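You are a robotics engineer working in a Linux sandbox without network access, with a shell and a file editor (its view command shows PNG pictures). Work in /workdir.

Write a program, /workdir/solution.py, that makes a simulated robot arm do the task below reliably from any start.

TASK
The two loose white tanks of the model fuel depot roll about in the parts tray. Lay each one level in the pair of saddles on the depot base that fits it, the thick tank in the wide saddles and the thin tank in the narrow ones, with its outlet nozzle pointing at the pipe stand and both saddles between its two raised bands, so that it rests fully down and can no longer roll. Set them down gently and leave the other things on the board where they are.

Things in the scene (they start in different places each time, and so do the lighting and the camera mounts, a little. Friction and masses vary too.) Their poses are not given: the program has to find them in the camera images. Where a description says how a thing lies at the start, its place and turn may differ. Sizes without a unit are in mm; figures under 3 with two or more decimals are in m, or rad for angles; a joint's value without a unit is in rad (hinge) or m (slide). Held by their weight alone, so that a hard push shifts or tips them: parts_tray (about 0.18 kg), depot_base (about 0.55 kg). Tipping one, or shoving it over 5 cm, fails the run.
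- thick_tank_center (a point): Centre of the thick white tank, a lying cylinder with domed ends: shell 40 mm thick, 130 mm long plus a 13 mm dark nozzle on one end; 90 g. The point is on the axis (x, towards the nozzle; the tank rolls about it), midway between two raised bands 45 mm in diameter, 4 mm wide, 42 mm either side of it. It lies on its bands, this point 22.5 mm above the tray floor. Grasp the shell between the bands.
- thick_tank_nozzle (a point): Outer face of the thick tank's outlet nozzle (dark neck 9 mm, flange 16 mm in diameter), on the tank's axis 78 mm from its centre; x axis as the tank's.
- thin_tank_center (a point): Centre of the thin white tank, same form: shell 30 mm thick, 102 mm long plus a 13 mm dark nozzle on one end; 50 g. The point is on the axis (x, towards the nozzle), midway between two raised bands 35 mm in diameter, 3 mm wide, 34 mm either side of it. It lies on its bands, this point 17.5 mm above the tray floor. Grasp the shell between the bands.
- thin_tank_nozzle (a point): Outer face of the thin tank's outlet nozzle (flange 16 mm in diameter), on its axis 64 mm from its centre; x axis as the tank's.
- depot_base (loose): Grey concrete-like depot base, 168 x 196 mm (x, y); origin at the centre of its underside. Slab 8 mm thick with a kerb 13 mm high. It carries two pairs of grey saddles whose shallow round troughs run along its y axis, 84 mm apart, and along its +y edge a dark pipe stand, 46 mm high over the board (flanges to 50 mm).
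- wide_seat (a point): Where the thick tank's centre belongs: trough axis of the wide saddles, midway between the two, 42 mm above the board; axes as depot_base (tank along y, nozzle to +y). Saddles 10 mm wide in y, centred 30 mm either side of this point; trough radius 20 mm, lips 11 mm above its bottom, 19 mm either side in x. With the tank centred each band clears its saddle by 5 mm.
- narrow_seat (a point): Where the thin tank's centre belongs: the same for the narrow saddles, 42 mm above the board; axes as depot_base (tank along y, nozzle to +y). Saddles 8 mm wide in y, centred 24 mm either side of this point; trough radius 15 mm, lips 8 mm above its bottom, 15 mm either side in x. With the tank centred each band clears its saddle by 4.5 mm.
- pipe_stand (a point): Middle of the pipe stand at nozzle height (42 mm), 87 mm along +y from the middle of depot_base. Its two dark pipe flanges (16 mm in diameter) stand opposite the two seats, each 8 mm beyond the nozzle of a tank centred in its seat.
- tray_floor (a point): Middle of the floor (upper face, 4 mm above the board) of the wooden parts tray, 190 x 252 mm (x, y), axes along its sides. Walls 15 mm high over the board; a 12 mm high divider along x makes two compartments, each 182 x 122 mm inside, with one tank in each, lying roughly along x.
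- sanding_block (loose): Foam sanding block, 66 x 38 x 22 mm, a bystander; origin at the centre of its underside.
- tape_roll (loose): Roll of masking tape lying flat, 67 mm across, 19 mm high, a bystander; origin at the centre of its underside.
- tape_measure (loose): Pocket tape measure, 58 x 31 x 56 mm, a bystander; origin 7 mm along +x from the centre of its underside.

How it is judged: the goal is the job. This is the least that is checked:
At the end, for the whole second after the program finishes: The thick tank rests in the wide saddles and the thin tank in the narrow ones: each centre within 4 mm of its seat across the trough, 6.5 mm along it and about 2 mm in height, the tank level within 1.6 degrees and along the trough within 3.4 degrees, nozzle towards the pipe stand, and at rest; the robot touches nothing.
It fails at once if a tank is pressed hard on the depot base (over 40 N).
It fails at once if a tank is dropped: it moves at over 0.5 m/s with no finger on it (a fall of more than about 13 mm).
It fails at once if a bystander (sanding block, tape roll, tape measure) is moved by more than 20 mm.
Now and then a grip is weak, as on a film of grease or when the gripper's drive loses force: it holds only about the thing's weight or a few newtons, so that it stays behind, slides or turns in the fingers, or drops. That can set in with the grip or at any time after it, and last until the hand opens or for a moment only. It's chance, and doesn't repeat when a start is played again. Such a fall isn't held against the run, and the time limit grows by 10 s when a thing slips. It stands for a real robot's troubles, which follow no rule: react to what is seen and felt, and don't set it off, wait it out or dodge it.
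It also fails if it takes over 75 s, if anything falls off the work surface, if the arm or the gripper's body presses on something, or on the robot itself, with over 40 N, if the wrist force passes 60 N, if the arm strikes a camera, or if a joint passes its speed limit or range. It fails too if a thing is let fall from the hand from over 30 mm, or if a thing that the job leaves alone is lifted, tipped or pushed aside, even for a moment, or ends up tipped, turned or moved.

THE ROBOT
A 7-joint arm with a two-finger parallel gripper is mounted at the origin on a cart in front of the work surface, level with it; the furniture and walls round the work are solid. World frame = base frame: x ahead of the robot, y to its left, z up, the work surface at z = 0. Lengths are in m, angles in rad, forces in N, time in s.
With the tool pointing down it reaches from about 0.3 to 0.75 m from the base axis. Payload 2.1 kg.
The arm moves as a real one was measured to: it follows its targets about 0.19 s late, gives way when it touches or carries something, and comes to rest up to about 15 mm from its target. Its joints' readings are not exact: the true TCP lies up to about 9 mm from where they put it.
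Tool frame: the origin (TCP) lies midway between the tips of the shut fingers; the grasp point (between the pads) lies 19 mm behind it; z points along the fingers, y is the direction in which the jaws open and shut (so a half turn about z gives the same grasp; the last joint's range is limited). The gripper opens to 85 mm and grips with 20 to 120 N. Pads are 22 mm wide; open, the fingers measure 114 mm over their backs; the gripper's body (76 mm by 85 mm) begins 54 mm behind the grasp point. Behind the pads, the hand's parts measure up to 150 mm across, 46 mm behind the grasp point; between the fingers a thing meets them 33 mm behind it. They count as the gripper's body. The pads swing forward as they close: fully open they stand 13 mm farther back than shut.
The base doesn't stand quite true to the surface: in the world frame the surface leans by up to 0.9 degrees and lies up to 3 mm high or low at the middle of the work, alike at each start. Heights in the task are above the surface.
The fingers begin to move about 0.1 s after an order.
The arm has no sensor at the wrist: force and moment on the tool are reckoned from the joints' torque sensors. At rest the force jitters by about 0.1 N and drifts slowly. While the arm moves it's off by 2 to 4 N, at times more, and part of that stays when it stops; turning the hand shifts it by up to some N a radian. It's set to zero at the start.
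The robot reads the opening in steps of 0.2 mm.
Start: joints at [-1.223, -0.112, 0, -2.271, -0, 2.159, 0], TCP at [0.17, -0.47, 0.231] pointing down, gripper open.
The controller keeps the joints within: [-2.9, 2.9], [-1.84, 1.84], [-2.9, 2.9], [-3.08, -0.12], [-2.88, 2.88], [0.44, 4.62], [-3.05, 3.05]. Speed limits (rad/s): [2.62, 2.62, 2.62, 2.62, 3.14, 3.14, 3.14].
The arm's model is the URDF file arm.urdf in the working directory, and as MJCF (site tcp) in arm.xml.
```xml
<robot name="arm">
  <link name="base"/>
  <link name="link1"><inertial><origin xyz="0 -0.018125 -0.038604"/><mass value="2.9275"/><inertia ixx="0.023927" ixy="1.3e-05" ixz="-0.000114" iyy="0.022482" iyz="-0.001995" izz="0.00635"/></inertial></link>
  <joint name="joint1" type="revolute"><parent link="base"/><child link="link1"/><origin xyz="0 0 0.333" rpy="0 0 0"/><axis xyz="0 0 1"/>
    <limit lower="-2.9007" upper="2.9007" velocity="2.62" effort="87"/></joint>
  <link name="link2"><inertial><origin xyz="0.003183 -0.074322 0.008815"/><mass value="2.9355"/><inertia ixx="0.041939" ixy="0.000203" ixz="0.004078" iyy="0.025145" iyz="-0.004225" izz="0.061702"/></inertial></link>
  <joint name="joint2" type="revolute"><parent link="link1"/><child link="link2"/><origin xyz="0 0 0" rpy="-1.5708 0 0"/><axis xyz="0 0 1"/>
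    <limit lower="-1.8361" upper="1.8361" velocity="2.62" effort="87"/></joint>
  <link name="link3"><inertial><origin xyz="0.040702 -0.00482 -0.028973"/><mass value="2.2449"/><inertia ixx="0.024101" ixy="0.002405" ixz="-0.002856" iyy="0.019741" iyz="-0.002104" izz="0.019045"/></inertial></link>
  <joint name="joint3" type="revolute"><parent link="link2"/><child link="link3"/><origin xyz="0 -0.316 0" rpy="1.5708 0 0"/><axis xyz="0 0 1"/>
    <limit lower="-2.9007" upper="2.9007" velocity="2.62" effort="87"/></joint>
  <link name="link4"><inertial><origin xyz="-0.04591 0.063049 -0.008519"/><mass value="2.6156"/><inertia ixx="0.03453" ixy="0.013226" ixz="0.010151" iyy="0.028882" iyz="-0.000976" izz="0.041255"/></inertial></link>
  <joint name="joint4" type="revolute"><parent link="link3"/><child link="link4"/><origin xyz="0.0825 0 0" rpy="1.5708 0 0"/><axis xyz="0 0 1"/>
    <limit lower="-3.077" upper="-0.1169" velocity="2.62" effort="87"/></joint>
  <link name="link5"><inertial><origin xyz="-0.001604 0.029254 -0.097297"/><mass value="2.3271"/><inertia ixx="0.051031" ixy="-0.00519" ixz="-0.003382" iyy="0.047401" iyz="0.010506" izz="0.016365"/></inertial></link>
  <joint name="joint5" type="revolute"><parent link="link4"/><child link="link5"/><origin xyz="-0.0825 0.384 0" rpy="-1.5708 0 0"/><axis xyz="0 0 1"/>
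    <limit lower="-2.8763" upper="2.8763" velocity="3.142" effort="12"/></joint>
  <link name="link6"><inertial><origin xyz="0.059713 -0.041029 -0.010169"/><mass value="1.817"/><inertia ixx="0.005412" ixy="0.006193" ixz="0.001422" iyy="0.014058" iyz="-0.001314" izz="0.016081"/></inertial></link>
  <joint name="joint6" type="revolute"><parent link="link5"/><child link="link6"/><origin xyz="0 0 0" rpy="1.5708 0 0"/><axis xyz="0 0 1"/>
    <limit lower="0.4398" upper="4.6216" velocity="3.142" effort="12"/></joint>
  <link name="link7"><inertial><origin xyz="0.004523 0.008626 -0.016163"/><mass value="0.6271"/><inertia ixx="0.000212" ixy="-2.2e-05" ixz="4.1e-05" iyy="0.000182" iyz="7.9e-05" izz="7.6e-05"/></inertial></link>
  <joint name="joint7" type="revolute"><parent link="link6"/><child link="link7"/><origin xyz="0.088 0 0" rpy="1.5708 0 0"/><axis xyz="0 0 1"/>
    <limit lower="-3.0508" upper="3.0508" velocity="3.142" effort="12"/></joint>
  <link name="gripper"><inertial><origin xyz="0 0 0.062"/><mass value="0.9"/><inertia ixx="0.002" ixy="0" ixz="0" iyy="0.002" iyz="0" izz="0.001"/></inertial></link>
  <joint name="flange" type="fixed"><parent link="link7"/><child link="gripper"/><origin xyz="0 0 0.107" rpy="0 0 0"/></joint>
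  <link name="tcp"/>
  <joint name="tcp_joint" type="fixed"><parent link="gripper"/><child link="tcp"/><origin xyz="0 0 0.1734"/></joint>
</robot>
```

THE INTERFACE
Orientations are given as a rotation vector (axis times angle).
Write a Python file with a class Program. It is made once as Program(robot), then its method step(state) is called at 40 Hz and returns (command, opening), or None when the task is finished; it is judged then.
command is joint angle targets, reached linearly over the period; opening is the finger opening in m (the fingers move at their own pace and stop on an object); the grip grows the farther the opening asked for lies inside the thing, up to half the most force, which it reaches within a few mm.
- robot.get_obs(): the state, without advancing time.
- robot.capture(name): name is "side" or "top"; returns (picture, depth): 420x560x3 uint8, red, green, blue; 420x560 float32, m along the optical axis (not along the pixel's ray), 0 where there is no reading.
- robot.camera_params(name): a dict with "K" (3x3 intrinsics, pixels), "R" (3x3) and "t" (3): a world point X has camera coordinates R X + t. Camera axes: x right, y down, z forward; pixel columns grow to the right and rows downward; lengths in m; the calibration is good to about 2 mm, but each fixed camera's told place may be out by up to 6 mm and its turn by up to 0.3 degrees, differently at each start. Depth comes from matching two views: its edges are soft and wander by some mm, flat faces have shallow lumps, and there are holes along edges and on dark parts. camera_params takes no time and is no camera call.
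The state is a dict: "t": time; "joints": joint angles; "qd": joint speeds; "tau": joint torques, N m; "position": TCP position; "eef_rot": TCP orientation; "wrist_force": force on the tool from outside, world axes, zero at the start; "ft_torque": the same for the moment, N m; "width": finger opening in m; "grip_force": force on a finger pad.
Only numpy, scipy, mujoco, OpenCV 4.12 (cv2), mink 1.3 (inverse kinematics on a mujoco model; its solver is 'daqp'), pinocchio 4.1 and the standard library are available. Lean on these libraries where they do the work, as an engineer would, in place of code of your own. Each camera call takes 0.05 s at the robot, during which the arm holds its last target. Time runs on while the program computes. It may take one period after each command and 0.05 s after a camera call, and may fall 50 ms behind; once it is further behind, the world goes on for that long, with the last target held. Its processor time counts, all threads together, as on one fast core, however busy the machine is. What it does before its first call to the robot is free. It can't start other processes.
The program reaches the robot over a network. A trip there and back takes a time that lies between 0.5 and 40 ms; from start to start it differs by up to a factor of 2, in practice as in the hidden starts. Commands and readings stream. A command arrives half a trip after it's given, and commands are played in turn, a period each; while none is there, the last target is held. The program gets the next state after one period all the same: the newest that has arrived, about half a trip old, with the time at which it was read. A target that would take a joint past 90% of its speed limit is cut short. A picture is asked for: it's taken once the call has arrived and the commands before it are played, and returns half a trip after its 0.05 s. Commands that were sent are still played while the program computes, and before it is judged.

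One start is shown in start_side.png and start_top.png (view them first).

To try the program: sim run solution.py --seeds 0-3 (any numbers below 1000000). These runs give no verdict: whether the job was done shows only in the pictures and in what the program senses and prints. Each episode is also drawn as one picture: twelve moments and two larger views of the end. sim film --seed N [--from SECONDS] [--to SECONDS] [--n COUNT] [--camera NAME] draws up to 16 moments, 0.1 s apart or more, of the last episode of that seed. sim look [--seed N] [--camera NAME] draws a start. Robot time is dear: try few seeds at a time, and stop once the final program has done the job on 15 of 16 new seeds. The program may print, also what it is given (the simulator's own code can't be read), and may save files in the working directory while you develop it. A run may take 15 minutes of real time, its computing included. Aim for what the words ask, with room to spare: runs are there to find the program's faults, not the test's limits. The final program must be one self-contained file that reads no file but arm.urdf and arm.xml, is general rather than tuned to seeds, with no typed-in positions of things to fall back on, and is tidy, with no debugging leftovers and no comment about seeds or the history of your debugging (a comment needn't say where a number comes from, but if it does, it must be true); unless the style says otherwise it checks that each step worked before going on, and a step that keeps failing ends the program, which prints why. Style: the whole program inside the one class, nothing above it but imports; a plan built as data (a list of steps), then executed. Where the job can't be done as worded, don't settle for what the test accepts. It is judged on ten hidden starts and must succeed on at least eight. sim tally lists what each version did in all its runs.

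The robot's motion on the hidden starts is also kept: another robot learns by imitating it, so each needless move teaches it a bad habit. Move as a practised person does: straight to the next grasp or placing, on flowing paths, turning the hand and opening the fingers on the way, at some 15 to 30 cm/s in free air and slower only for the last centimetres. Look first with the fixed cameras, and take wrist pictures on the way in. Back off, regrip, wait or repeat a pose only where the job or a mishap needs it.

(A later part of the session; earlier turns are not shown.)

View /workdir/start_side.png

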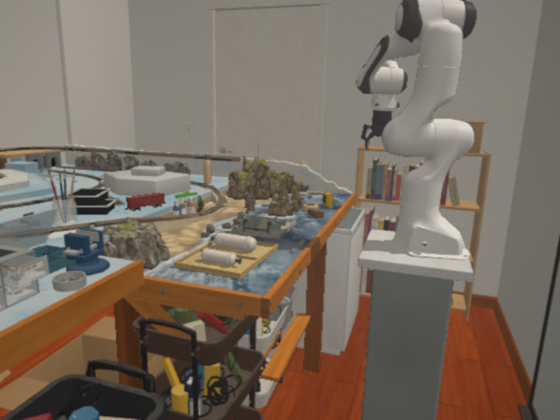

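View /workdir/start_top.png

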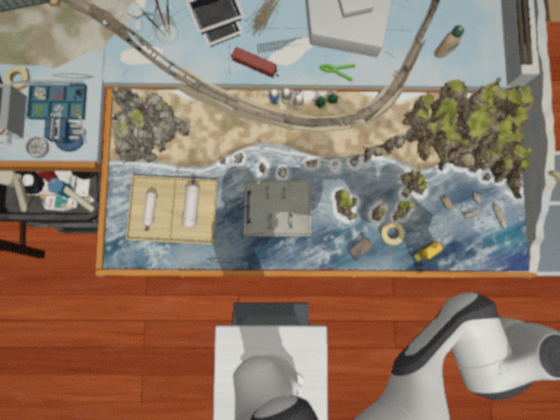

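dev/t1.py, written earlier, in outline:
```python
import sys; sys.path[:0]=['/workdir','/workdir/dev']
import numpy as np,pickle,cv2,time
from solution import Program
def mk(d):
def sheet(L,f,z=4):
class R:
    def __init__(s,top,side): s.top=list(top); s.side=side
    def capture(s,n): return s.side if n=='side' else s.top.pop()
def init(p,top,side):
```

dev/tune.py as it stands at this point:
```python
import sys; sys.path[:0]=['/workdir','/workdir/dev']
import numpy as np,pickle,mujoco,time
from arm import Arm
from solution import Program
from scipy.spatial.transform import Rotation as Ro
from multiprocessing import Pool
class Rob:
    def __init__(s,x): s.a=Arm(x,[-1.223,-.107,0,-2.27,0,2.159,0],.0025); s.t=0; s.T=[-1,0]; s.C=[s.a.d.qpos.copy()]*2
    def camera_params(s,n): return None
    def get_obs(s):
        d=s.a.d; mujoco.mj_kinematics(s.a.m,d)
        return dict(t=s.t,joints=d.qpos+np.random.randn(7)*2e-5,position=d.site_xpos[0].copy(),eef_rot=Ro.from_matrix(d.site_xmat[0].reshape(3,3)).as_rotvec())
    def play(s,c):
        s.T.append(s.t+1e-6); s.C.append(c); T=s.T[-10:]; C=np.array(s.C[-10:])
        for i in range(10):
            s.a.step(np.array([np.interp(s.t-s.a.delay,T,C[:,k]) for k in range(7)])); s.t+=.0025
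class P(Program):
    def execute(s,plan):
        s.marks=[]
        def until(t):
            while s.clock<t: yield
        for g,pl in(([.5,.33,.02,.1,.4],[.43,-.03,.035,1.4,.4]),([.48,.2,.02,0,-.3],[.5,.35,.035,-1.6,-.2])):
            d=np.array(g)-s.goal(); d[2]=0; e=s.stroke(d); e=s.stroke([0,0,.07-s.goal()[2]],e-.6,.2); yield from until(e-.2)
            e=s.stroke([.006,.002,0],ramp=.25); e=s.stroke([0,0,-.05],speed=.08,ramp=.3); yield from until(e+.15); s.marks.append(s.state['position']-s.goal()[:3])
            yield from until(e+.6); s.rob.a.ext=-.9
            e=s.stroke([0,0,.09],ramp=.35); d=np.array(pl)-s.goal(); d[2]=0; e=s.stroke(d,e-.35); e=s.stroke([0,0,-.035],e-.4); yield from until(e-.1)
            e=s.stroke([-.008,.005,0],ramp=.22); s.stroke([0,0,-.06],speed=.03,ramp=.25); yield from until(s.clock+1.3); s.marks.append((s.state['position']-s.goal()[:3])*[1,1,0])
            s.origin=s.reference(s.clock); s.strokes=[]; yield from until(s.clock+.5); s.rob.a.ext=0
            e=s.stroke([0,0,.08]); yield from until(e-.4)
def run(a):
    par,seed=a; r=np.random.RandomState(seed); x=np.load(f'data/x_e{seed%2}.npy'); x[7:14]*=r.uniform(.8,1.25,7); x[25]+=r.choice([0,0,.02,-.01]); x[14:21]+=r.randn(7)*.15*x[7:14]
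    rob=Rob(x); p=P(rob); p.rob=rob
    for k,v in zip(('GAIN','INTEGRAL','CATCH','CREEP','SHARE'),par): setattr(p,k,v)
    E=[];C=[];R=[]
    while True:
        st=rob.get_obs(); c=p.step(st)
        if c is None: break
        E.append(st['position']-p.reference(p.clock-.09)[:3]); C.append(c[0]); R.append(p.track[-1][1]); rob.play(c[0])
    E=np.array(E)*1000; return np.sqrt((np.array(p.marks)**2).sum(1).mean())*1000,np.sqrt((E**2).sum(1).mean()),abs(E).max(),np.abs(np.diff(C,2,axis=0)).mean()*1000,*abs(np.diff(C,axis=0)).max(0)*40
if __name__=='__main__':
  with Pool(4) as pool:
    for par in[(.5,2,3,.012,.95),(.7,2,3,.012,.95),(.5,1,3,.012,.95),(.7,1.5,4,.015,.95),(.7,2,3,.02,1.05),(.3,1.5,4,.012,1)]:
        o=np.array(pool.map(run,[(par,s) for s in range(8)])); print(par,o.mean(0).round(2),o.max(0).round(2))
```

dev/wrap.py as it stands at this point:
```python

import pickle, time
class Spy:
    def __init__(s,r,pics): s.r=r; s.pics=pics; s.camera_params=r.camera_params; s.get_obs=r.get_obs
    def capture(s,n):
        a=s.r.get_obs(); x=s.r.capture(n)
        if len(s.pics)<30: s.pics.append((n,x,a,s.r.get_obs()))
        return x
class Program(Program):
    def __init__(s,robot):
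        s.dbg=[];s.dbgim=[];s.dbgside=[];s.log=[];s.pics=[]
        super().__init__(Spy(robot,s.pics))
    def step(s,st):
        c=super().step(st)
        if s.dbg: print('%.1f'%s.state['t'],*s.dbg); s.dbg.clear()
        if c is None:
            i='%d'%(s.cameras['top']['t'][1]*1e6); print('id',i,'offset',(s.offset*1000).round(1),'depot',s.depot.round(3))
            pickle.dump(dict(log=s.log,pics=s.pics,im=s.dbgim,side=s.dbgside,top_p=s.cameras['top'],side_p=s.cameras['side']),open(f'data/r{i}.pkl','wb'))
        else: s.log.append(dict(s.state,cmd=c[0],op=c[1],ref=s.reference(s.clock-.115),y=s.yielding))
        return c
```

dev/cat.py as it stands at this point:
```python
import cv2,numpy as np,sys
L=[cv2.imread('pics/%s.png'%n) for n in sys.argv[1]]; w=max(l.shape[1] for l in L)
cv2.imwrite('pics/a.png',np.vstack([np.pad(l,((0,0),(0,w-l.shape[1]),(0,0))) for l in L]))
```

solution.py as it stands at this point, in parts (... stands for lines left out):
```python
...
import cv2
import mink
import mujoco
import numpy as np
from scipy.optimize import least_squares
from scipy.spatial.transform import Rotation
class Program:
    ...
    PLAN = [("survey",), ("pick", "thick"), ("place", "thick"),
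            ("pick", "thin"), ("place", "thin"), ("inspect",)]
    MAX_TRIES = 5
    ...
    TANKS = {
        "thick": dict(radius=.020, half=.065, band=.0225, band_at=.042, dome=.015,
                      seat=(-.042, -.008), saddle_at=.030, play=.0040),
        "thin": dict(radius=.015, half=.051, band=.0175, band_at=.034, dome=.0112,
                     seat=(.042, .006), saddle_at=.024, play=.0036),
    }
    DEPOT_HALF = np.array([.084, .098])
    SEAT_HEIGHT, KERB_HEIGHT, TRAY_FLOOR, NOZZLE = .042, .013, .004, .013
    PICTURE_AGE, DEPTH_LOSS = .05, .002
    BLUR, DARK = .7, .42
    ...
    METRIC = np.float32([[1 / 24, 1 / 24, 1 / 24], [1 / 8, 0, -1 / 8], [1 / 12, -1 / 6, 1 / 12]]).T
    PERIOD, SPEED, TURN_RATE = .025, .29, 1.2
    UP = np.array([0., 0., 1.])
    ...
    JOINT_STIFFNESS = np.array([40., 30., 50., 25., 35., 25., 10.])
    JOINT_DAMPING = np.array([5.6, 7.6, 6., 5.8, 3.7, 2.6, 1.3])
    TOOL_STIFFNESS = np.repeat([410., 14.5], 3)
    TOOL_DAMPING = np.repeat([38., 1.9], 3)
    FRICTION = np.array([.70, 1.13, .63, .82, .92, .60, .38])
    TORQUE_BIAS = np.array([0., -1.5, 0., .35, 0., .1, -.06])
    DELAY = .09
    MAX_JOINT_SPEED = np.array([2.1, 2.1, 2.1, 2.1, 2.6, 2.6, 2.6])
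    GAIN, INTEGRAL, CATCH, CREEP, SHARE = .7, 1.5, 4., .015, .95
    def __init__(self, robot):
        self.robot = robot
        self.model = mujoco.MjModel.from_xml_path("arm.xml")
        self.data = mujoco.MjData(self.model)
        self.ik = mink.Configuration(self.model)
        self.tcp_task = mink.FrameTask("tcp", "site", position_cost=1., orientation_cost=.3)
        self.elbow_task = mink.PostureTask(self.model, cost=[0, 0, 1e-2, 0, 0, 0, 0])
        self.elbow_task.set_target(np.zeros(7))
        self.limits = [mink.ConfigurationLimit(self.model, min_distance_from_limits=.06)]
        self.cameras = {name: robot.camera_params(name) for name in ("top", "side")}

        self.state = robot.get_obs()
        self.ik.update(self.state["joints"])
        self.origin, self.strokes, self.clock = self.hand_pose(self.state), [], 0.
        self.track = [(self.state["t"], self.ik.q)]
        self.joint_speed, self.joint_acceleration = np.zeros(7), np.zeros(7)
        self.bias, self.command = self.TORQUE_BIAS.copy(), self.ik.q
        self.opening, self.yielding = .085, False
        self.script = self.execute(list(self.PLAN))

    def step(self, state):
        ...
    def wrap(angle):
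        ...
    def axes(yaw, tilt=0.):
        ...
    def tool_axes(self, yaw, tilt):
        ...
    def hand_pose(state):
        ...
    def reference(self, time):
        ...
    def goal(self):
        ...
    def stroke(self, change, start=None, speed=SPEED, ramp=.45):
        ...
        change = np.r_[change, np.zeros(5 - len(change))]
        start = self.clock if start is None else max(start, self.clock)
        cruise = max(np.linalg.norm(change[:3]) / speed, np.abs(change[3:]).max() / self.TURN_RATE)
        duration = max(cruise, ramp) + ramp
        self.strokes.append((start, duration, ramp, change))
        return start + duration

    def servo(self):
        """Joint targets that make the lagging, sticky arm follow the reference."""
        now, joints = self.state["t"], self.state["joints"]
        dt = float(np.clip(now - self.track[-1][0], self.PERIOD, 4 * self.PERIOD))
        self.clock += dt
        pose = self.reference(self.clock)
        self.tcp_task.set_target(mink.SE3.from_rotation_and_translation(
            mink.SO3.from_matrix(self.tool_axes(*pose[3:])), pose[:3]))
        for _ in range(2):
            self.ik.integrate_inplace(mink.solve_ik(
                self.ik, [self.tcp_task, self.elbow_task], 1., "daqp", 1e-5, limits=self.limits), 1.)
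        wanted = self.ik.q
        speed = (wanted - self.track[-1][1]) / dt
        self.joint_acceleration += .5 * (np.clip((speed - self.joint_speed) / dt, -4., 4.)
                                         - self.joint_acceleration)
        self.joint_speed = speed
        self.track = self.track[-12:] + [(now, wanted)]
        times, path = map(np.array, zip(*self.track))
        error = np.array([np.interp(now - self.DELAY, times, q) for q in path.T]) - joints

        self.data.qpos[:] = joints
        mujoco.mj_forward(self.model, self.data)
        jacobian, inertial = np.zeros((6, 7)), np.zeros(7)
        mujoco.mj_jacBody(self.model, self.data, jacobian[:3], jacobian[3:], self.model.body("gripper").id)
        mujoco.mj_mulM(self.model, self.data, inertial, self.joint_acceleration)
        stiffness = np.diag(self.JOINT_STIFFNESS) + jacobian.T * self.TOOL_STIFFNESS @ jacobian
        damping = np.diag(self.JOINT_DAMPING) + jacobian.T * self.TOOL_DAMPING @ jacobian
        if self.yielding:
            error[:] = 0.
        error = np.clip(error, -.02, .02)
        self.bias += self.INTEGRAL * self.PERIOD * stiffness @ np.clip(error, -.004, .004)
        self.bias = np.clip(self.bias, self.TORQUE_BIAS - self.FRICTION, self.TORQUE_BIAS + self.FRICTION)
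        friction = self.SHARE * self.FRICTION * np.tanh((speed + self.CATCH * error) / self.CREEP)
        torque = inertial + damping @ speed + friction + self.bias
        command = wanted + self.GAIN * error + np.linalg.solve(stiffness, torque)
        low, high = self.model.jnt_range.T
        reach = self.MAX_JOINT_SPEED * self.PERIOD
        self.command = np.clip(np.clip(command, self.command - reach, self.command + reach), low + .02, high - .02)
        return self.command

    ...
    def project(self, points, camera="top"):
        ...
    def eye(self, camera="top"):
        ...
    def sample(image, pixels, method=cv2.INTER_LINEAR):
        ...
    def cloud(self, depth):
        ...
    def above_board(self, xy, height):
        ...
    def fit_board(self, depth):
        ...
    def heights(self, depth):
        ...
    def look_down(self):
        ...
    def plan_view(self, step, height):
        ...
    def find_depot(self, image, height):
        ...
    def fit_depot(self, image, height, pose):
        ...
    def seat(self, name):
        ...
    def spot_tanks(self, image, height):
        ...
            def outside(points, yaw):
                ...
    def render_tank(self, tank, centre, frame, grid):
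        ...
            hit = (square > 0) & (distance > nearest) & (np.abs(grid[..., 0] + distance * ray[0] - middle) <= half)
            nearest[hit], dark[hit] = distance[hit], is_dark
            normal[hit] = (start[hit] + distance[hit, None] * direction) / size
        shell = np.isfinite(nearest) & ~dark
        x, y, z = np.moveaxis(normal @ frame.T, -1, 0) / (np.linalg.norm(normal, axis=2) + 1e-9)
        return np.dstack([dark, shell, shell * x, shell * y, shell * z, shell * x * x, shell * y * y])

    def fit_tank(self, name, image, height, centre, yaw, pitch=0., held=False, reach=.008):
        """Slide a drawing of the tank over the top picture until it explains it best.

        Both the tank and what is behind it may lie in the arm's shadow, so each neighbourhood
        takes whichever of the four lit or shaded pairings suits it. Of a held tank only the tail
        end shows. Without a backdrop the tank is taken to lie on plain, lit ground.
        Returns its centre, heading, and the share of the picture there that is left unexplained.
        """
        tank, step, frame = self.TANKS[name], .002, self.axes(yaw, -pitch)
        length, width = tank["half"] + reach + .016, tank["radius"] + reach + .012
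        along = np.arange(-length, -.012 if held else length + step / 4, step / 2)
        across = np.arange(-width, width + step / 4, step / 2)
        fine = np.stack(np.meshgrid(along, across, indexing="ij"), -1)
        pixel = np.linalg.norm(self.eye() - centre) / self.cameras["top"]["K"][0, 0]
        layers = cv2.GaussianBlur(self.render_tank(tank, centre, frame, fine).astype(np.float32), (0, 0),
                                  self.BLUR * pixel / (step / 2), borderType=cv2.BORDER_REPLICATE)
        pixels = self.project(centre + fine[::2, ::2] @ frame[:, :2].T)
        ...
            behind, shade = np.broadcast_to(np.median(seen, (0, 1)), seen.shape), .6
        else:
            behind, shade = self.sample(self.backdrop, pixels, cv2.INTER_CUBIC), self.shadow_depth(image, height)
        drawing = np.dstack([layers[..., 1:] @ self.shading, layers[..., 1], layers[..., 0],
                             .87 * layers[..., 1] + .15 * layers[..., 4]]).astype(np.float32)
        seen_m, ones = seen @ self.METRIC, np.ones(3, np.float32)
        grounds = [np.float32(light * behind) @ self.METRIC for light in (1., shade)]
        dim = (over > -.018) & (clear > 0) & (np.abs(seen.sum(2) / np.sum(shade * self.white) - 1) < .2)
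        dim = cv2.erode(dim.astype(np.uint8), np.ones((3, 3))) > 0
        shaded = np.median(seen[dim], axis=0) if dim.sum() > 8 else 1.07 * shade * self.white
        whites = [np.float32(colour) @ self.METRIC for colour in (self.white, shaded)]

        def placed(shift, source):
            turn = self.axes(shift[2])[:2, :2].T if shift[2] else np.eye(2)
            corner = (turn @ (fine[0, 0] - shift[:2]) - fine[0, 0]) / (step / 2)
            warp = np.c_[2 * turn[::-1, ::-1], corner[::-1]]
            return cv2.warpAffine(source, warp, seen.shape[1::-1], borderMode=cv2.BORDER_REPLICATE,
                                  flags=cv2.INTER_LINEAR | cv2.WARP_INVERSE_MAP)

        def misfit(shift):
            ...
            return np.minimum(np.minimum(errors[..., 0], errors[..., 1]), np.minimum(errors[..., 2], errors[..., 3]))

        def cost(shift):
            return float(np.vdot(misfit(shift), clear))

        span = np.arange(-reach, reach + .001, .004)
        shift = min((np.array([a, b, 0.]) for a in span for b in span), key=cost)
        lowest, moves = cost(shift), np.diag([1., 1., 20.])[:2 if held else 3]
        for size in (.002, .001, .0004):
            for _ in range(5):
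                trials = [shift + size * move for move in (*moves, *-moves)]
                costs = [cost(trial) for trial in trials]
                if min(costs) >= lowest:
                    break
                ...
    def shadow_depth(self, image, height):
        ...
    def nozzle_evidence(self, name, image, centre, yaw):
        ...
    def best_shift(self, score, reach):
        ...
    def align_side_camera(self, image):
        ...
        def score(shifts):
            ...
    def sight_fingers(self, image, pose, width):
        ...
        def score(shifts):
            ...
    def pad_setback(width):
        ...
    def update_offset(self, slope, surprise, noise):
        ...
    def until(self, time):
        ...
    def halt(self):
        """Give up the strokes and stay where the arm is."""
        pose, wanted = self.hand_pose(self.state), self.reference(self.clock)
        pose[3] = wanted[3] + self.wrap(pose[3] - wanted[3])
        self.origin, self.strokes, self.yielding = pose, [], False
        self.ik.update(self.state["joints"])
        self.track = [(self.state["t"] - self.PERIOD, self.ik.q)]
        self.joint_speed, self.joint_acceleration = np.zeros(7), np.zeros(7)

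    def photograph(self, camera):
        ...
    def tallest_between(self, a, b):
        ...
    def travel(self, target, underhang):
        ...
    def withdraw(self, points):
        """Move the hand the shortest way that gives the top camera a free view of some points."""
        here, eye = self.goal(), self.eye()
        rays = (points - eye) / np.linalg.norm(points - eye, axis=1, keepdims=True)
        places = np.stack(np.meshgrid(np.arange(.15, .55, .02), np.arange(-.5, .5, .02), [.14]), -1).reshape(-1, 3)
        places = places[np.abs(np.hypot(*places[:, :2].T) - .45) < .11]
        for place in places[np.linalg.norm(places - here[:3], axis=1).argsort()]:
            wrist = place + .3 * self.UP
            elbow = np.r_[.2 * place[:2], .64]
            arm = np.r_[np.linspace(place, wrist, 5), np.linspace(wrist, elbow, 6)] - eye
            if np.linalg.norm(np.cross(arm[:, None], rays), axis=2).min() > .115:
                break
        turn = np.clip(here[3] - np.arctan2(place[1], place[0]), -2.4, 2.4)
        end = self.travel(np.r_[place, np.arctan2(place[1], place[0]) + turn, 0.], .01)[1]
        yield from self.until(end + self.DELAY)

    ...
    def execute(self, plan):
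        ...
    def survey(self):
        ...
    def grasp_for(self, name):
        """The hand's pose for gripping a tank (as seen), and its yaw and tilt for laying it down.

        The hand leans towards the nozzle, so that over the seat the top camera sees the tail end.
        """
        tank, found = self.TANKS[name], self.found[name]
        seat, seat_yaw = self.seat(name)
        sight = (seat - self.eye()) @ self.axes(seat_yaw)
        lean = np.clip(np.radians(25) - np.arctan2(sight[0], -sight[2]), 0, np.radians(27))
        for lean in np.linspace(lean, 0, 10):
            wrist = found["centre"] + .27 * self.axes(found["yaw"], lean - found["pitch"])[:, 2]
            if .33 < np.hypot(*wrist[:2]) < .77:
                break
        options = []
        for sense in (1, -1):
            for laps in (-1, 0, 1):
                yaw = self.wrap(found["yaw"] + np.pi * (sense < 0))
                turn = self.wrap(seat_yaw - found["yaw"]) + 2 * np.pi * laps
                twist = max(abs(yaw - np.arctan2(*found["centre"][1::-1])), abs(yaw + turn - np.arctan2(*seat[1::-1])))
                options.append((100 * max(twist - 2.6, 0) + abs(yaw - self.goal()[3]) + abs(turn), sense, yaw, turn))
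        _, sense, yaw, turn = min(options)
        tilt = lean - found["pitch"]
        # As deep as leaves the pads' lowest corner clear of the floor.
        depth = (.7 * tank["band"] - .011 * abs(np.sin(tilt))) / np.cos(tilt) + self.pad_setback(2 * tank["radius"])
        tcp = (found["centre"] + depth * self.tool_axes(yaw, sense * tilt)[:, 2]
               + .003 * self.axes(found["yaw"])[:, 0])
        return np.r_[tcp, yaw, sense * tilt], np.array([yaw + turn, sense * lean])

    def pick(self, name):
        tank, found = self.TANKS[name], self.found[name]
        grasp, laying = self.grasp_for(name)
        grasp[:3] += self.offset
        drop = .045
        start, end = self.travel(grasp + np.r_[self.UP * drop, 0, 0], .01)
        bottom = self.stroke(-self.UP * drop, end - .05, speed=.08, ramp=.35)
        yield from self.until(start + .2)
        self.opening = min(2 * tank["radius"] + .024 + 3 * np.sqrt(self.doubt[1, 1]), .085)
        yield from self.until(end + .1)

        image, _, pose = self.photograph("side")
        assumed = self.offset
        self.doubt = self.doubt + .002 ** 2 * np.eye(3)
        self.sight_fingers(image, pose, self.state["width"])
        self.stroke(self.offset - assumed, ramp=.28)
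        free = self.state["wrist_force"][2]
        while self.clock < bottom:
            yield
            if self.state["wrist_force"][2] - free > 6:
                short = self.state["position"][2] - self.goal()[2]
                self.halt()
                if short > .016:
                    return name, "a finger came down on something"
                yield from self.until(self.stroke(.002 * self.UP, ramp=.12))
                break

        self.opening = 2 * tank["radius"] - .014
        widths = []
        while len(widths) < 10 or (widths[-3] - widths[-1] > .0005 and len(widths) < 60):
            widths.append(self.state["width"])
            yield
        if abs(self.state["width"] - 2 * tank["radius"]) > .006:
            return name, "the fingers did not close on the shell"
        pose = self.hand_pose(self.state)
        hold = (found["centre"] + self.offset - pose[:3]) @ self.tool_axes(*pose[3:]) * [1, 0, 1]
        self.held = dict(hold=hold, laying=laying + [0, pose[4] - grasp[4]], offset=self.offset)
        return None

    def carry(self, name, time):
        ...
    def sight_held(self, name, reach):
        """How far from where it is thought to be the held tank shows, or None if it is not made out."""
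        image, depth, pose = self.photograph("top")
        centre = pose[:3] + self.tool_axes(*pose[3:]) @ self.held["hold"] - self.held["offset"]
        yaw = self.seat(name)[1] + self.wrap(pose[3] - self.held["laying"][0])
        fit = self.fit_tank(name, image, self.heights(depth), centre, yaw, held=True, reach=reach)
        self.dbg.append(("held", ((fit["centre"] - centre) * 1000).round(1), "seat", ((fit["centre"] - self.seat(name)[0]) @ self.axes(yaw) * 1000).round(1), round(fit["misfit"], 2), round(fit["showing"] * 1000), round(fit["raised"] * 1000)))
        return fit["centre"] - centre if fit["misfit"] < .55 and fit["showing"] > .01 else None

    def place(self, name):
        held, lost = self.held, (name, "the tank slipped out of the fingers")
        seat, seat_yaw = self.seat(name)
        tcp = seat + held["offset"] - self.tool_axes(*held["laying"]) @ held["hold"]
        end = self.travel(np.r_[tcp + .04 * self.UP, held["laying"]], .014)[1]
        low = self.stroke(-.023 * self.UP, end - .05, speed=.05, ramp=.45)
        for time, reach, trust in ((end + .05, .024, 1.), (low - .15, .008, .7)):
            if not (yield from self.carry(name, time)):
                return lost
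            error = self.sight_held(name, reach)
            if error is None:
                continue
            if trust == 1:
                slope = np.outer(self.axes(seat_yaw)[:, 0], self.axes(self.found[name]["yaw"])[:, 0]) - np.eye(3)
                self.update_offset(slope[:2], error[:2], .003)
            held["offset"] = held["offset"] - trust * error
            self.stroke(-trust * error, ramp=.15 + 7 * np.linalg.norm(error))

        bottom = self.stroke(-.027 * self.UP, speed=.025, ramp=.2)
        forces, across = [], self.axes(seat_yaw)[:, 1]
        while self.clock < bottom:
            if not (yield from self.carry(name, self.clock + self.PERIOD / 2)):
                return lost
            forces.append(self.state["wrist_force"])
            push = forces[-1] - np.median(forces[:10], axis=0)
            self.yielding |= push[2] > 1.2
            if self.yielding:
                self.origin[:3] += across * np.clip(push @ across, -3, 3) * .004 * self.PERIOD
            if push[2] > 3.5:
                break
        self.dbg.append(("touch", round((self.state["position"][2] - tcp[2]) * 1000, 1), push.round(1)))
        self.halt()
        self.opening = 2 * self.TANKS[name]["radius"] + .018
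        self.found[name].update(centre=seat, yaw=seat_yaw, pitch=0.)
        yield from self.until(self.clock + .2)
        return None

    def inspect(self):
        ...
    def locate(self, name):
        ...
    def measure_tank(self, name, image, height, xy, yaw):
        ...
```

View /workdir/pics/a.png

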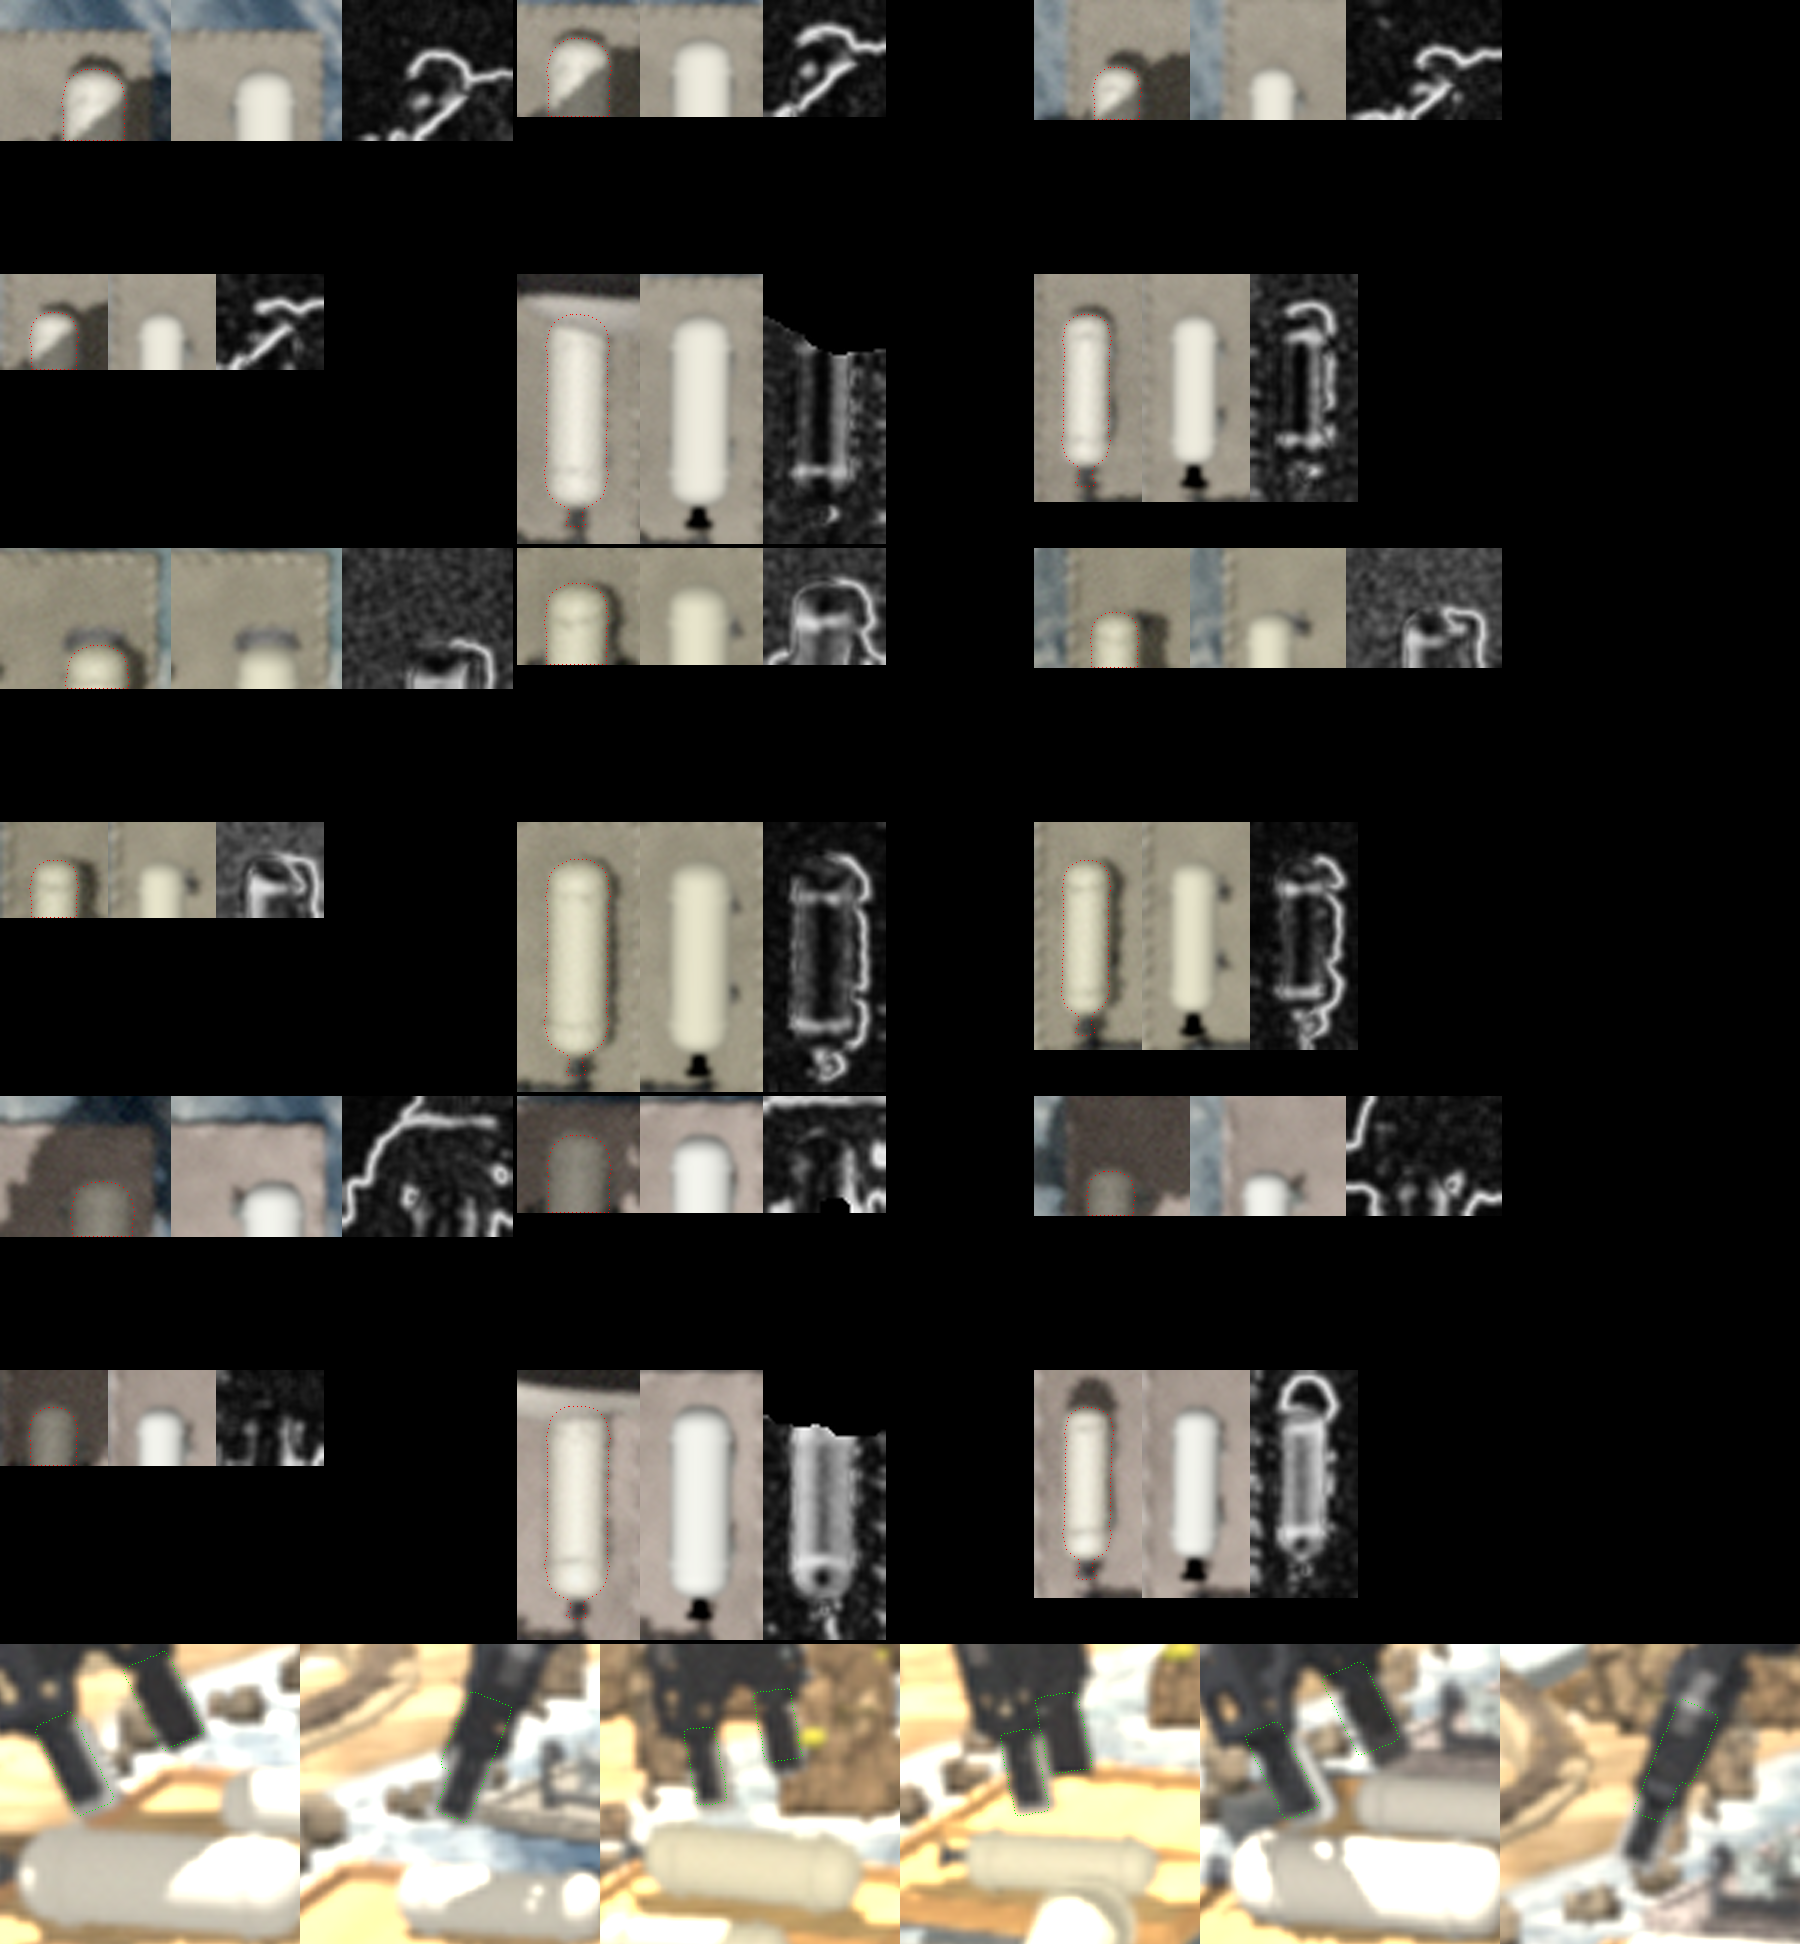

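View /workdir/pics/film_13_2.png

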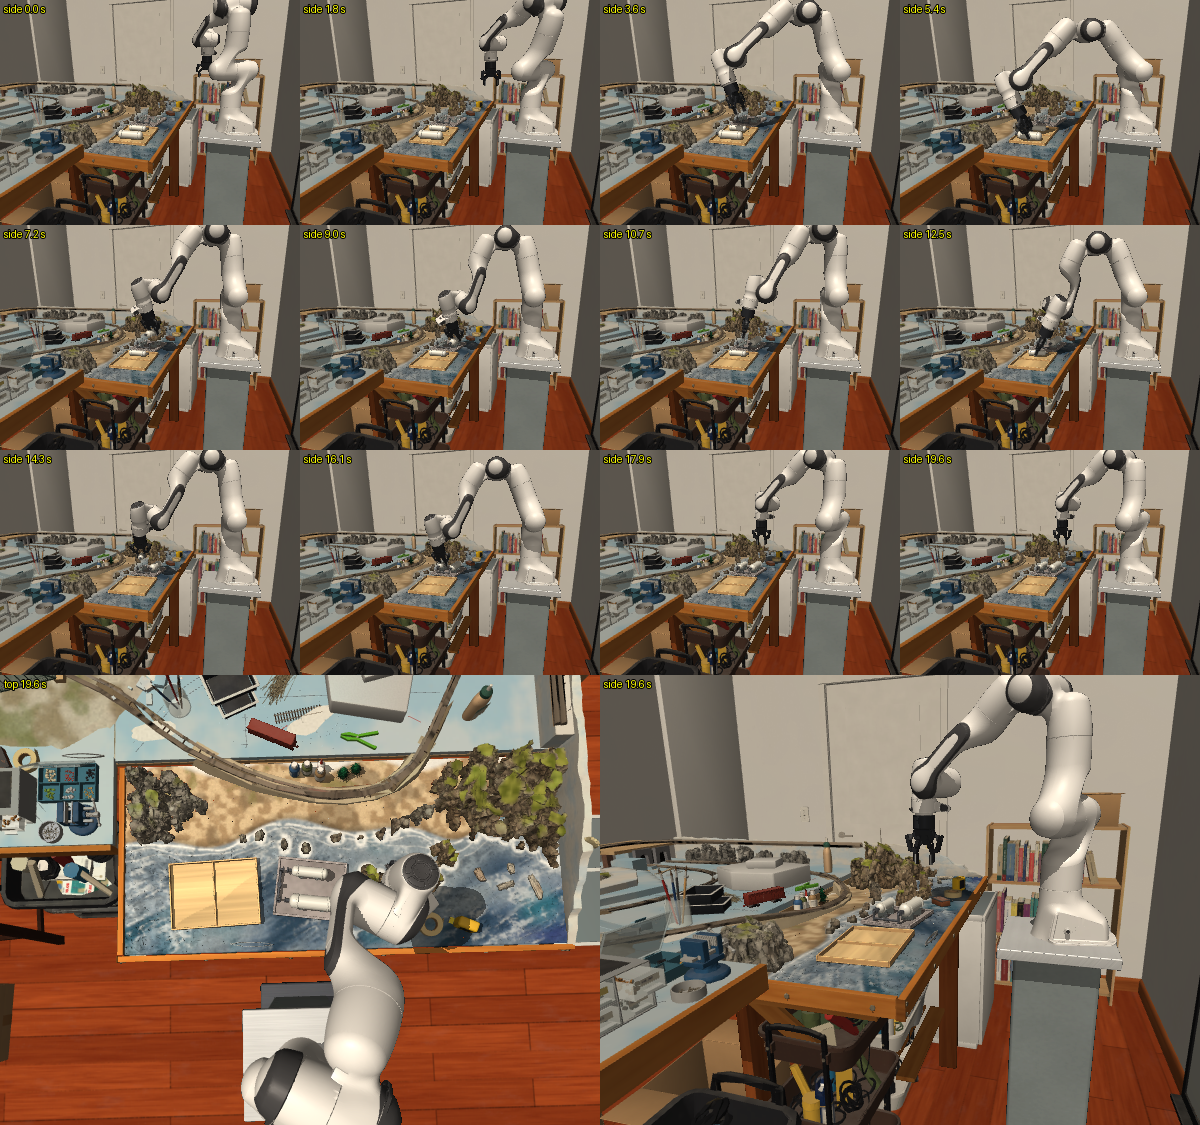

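```bash
cd /workdir; python - <<'E'
s=open('solution.py').read()
a=s.index("        dt = float(np.clip(now"); b=s.index("        times, path = map(")
s=s[:a]+'''        for _ in range(int(np.clip(round((now - self.track[-1][0]) / self.PERIOD), 1, 4))):
            self.clock += self.PERIOD
            self.path = self.path[-2:] + [self.joints_for(self.reference(self.clock))]
        before, wanted, after = self.path
        speed = (after - before) / (2 * self.PERIOD)
        acceleration = np.clip((after - 2 * wanted + before) / self.PERIOD ** 2, -4., 4.)
        self.track = self.track[-12:] + [(now, wanted)]
'''+s[b:]
s=s.replace('''    def servo(self):''','''    def joints_for(self, pose):
        self.tcp_task.set_target(mink.SE3.from_rotation_and_translation(
            mink.SO3.from_matrix(self.tool_axes(*pose[3:])), pose[:3]))
        for _ in range(2):
            self.ik.integrate_inplace(mink.solve_ik(
                self.ik, [self.tcp_task, self.elbow_task], 1., "daqp", 1e-5, limits=self.limits), 1.)
        return self.ik.q

    def servo(self):''').replace("inertial, self.joint_acceleration)","inertial, acceleration)")
s=s.replace("        self.joint_speed, self.joint_acceleration = np.zeros(7), np.zeros(7)\n","        self.path = [self.ik.q] * 3\n")
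s=s.replace("self.track = [(self.state[\"t\"], self.ik.q)]","self.track = [(self.state[\"t\"] - self.PERIOD, self.ik.q)]")
s=s.replace('''        now, joints = self.state["t"], self.state["joints"]
''','''        now, joints = self.state["t"], self.state["joints"]
''')
# which end is looked at
s=s.replace("held=False, reach=.008)","end=0, reach=.008)")
s=s.replace("along = np.arange(-length, -.012 if held else length + step / 4, step / 2)","along = np.arange(.004 if end > 0 else -length, -.004 if end < 0 else length + step / 4, step / 2)")
s=s.replace("[:2 if held else 3]","[:2 if end else 3]").replace("held=True, reach=reach",'end=self.held["end"], reach=reach').replace("(end + .05, .024, 1.)","(end + .1, .028, 1.)")
s=s.replace('''Of a held tank only the tail
        end shows.''','''Of a held tank only one `end`
        shows (1 the nozzle, -1 the tail).''')
a=s.index("        lean = np.clip(np.radians(25)"); b=s.index("        options = []")
s=s[:a]+'''        slant = np.arctan2(sight[0], -sight[2])
        outward = np.cos(found["yaw"] - np.arctan2(*found["centre"][1::-1]))
        views = []
        for end in (-1, 1):
            lean = -end * np.clip(self.VIEW_ANGLE + end * slant, 0, self.MAX_LEAN)
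            for lean in np.linspace(lean, 0, 14):
                # Leaning far towards the base would line the hand up with the forearm.
                wrist = found["centre"] + .27 * self.axes(found["yaw"], lean - found["pitch"])[:, 2]
                if (lean - found["pitch"]) * outward > -self.MAX_INWARD_LEAN and np.hypot(*wrist[:2]) < .77:
                    break
            views.append((min(-end * (lean + slant), .8 * self.VIEW_ANGLE) - .03 * end, end, lean))
        _, end, lean = max(views)
'''+s[b:]
s=s.replace('''+ .003 * self.axes(found["yaw"])[:, 0])''','''+ .006 * lean * self.axes(found["yaw"])[:, 0])''')
s=s.replace("np.array([yaw + turn, sense * lean])","np.array([yaw + turn, sense * lean]), end").replace("grasp, laying = self.grasp_for","grasp, laying, shown = self.grasp_for").replace("offset=self.offset)","offset=self.offset, end=shown)")
s=s.replace('''and its yaw and tilt for laying it down.

        The hand leans towards the nozzle, so that over the seat the top camera sees the tail end.''','''its yaw and tilt for laying it down,
        and the end of the tank that the hand's lean leaves in the top camera's view over the seat.''')
s=s.replace("    UP = np","    VIEW_ANGLE, MAX_LEAN, MAX_INWARD_LEAN = np.radians([25, 27, 10])\n    UP = np")
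s=s.replace('''            arm = np.r_[np.linspace(place, wrist, 5), np.linspace(wrist, elbow, 6)] - eye
''','''            # The forearm bulges to its left behind the wrist.
            bulge = wrist + self.axes(np.arctan2(place[1], place[0])) @ [-.11, .07, .03]
            arm = np.r_[np.linspace(place, wrist, 5), np.linspace(wrist, elbow, 6), [bulge]] - eye
''').replace(".min() > .115",".min() > .1")
a=s.index("        dim = (over > -.018)"); b=s.index("        def placed(")
s=s[:a]+'''        whites = []
        for expected in (self.white, 1.07 * shade * self.white):
            like = (over > -.018) & (clear > 0) & (np.abs(seen.sum(2) / expected.sum() - 1) < .2)
            like = cv2.erode(like.astype(np.uint8), np.ones((3, 3))) > 0
            whites.append(np.float32(np.percentile(seen[like], 70, axis=0) if like.sum() > 8 else expected) @ self.METRIC)

'''+s[b:]
s=s.replace("ramp=.15 + 7 * np.linalg.norm(error))","ramp=.18 + 8 * np.linalg.norm(error))")
open('solution.py','w').write(s)
s=open('dev/tune.py').read()
s=s.replace("E.append(st['position']-p.reference(p.clock-.09)[:3])","E.append(st['position']-p.reference(p.clock-.115)[:3])")
s=s.replace("    def play(s,c):","    def hold(s,n):\n        for i in range(n): s.play(s.C[-1])\n    def play(s,c):")
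s=s.replace("e=s.stroke([.006,.002,0],ramp=.25)","s.rob.hold(2); s.state=s.rob.get_obs(); e=s.stroke([.006,.002,0],ramp=.28)")
s=s.replace("e=s.stroke([-.008,.005,0],ramp=.22)","yield from until(e+.1); s.rob.hold(3); s.state=s.rob.get_obs(); e=s.stroke([-.008,.015,0],ramp=.32)").replace("s.clock+1.3)","s.clock+1.1)").replace("s.origin=s.reference(s.clock); s.strokes=[]","s.halt()")
s=s.replace("rob.get_obs(); c=p.step(st)","rob.get_obs(); c=p.step(st); st=p.state")
import re
s=re.sub(r"for par in\[.*\]:","for par in[(.7,1.5,4,.015,.95),(.4,1.5,4,.015,.95),(.4,1,3,.015,.95),(.5,1,4,.015,.85),(.3,1.5,5,.015,.9),(.5,1.5,3,.01,.9)]:",s)
open('dev/tune.py','w').write(s)
E
sed -i 's/s.clock-.115/s.clock-.115/' dev/wrap.py
OMP_NUM_THREADS=1 python dev/tune.py
cat > dev/f1.py <<'E'
from t1 import *
S=[]
for i in sys.argv[1:]:
    D=pickle.load(open(f'data/r{i}.pkl','rb'))
    for im,c,sh in D['side']:
        a=cv2.warpAffine(im,np.array([[.1,0,c[0]+25],[0,.1,c[1]+25]]),(300,300),flags=cv2.INTER_NEAREST|cv2.WARP_INVERSE_MAP)
        S.append(np.clip(a*1.3,0,255).astype(np.uint8)[...,::-1]); print(np.percentile(a.max(2),[2,10]))
cv2.imwrite('pics/a.png',np.hstack(S))
E
python dev/f1.py 471483 438331 455840
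```

View /workdir/pics/a.png

```text
(0.7, 1.5, 4, 0.015, 0.95) [0.74 2.07 5.47 1.16 0.8  1.84 0.38 1.89 2.25 1.64 2.6 ] [0.93 2.8  7.4  1.2  0.8  2.1  0.41 2.1  2.41 1.77 2.6 ]
(0.4, 1.5, 4, 0.015, 0.95) [0.94 2.34 5.78 1.15 0.8  1.84 0.38 1.92 2.13 1.61 2.6 ] [1.24 3.18 7.7  1.2  0.8  2.1  0.41 2.1  2.43 1.75 2.6 ]
(0.4, 1, 3, 0.015, 0.95) [1.16 2.39 6.02 1.15 0.85 1.94 0.39 1.92 2.09 1.6  2.6 ] [1.57 3.24 8.26 1.2  0.96 2.1  0.44 2.1  2.36 1.69 2.6 ]
(0.5, 1, 4, 0.015, 0.85) [1.31 2.55 6.48 1.12 0.88 2.06 0.35 2.   2.01 1.46 2.6 ] [1.77 3.42 9.06 1.19 1.04 2.1  0.43 2.1  2.03 1.47 2.6 ]
(0.3, 1.5, 5, 0.015, 0.9) [1.11 2.63 6.25 1.14 0.8  1.84 0.36 1.9  2.08 1.55 2.6 ] [1.59 3.57 8.57 1.23 0.82 2.1  0.4  2.1  2.38 1.72 2.6 ]
(0.5, 1.5, 3, 0.01, 0.9) [0.92 2.33 5.87 1.2  0.81 1.85 0.44 1.89 2.13 1.61 2.6 ] [1.24 3.14 7.91 1.24 0.89 2.1  0.47 2.1  2.44 1.84 2.6 ]
[37. 62.]
[37. 48.]
[40. 50.]
[40. 44.]
[35. 48.]
[41. 46.]
```

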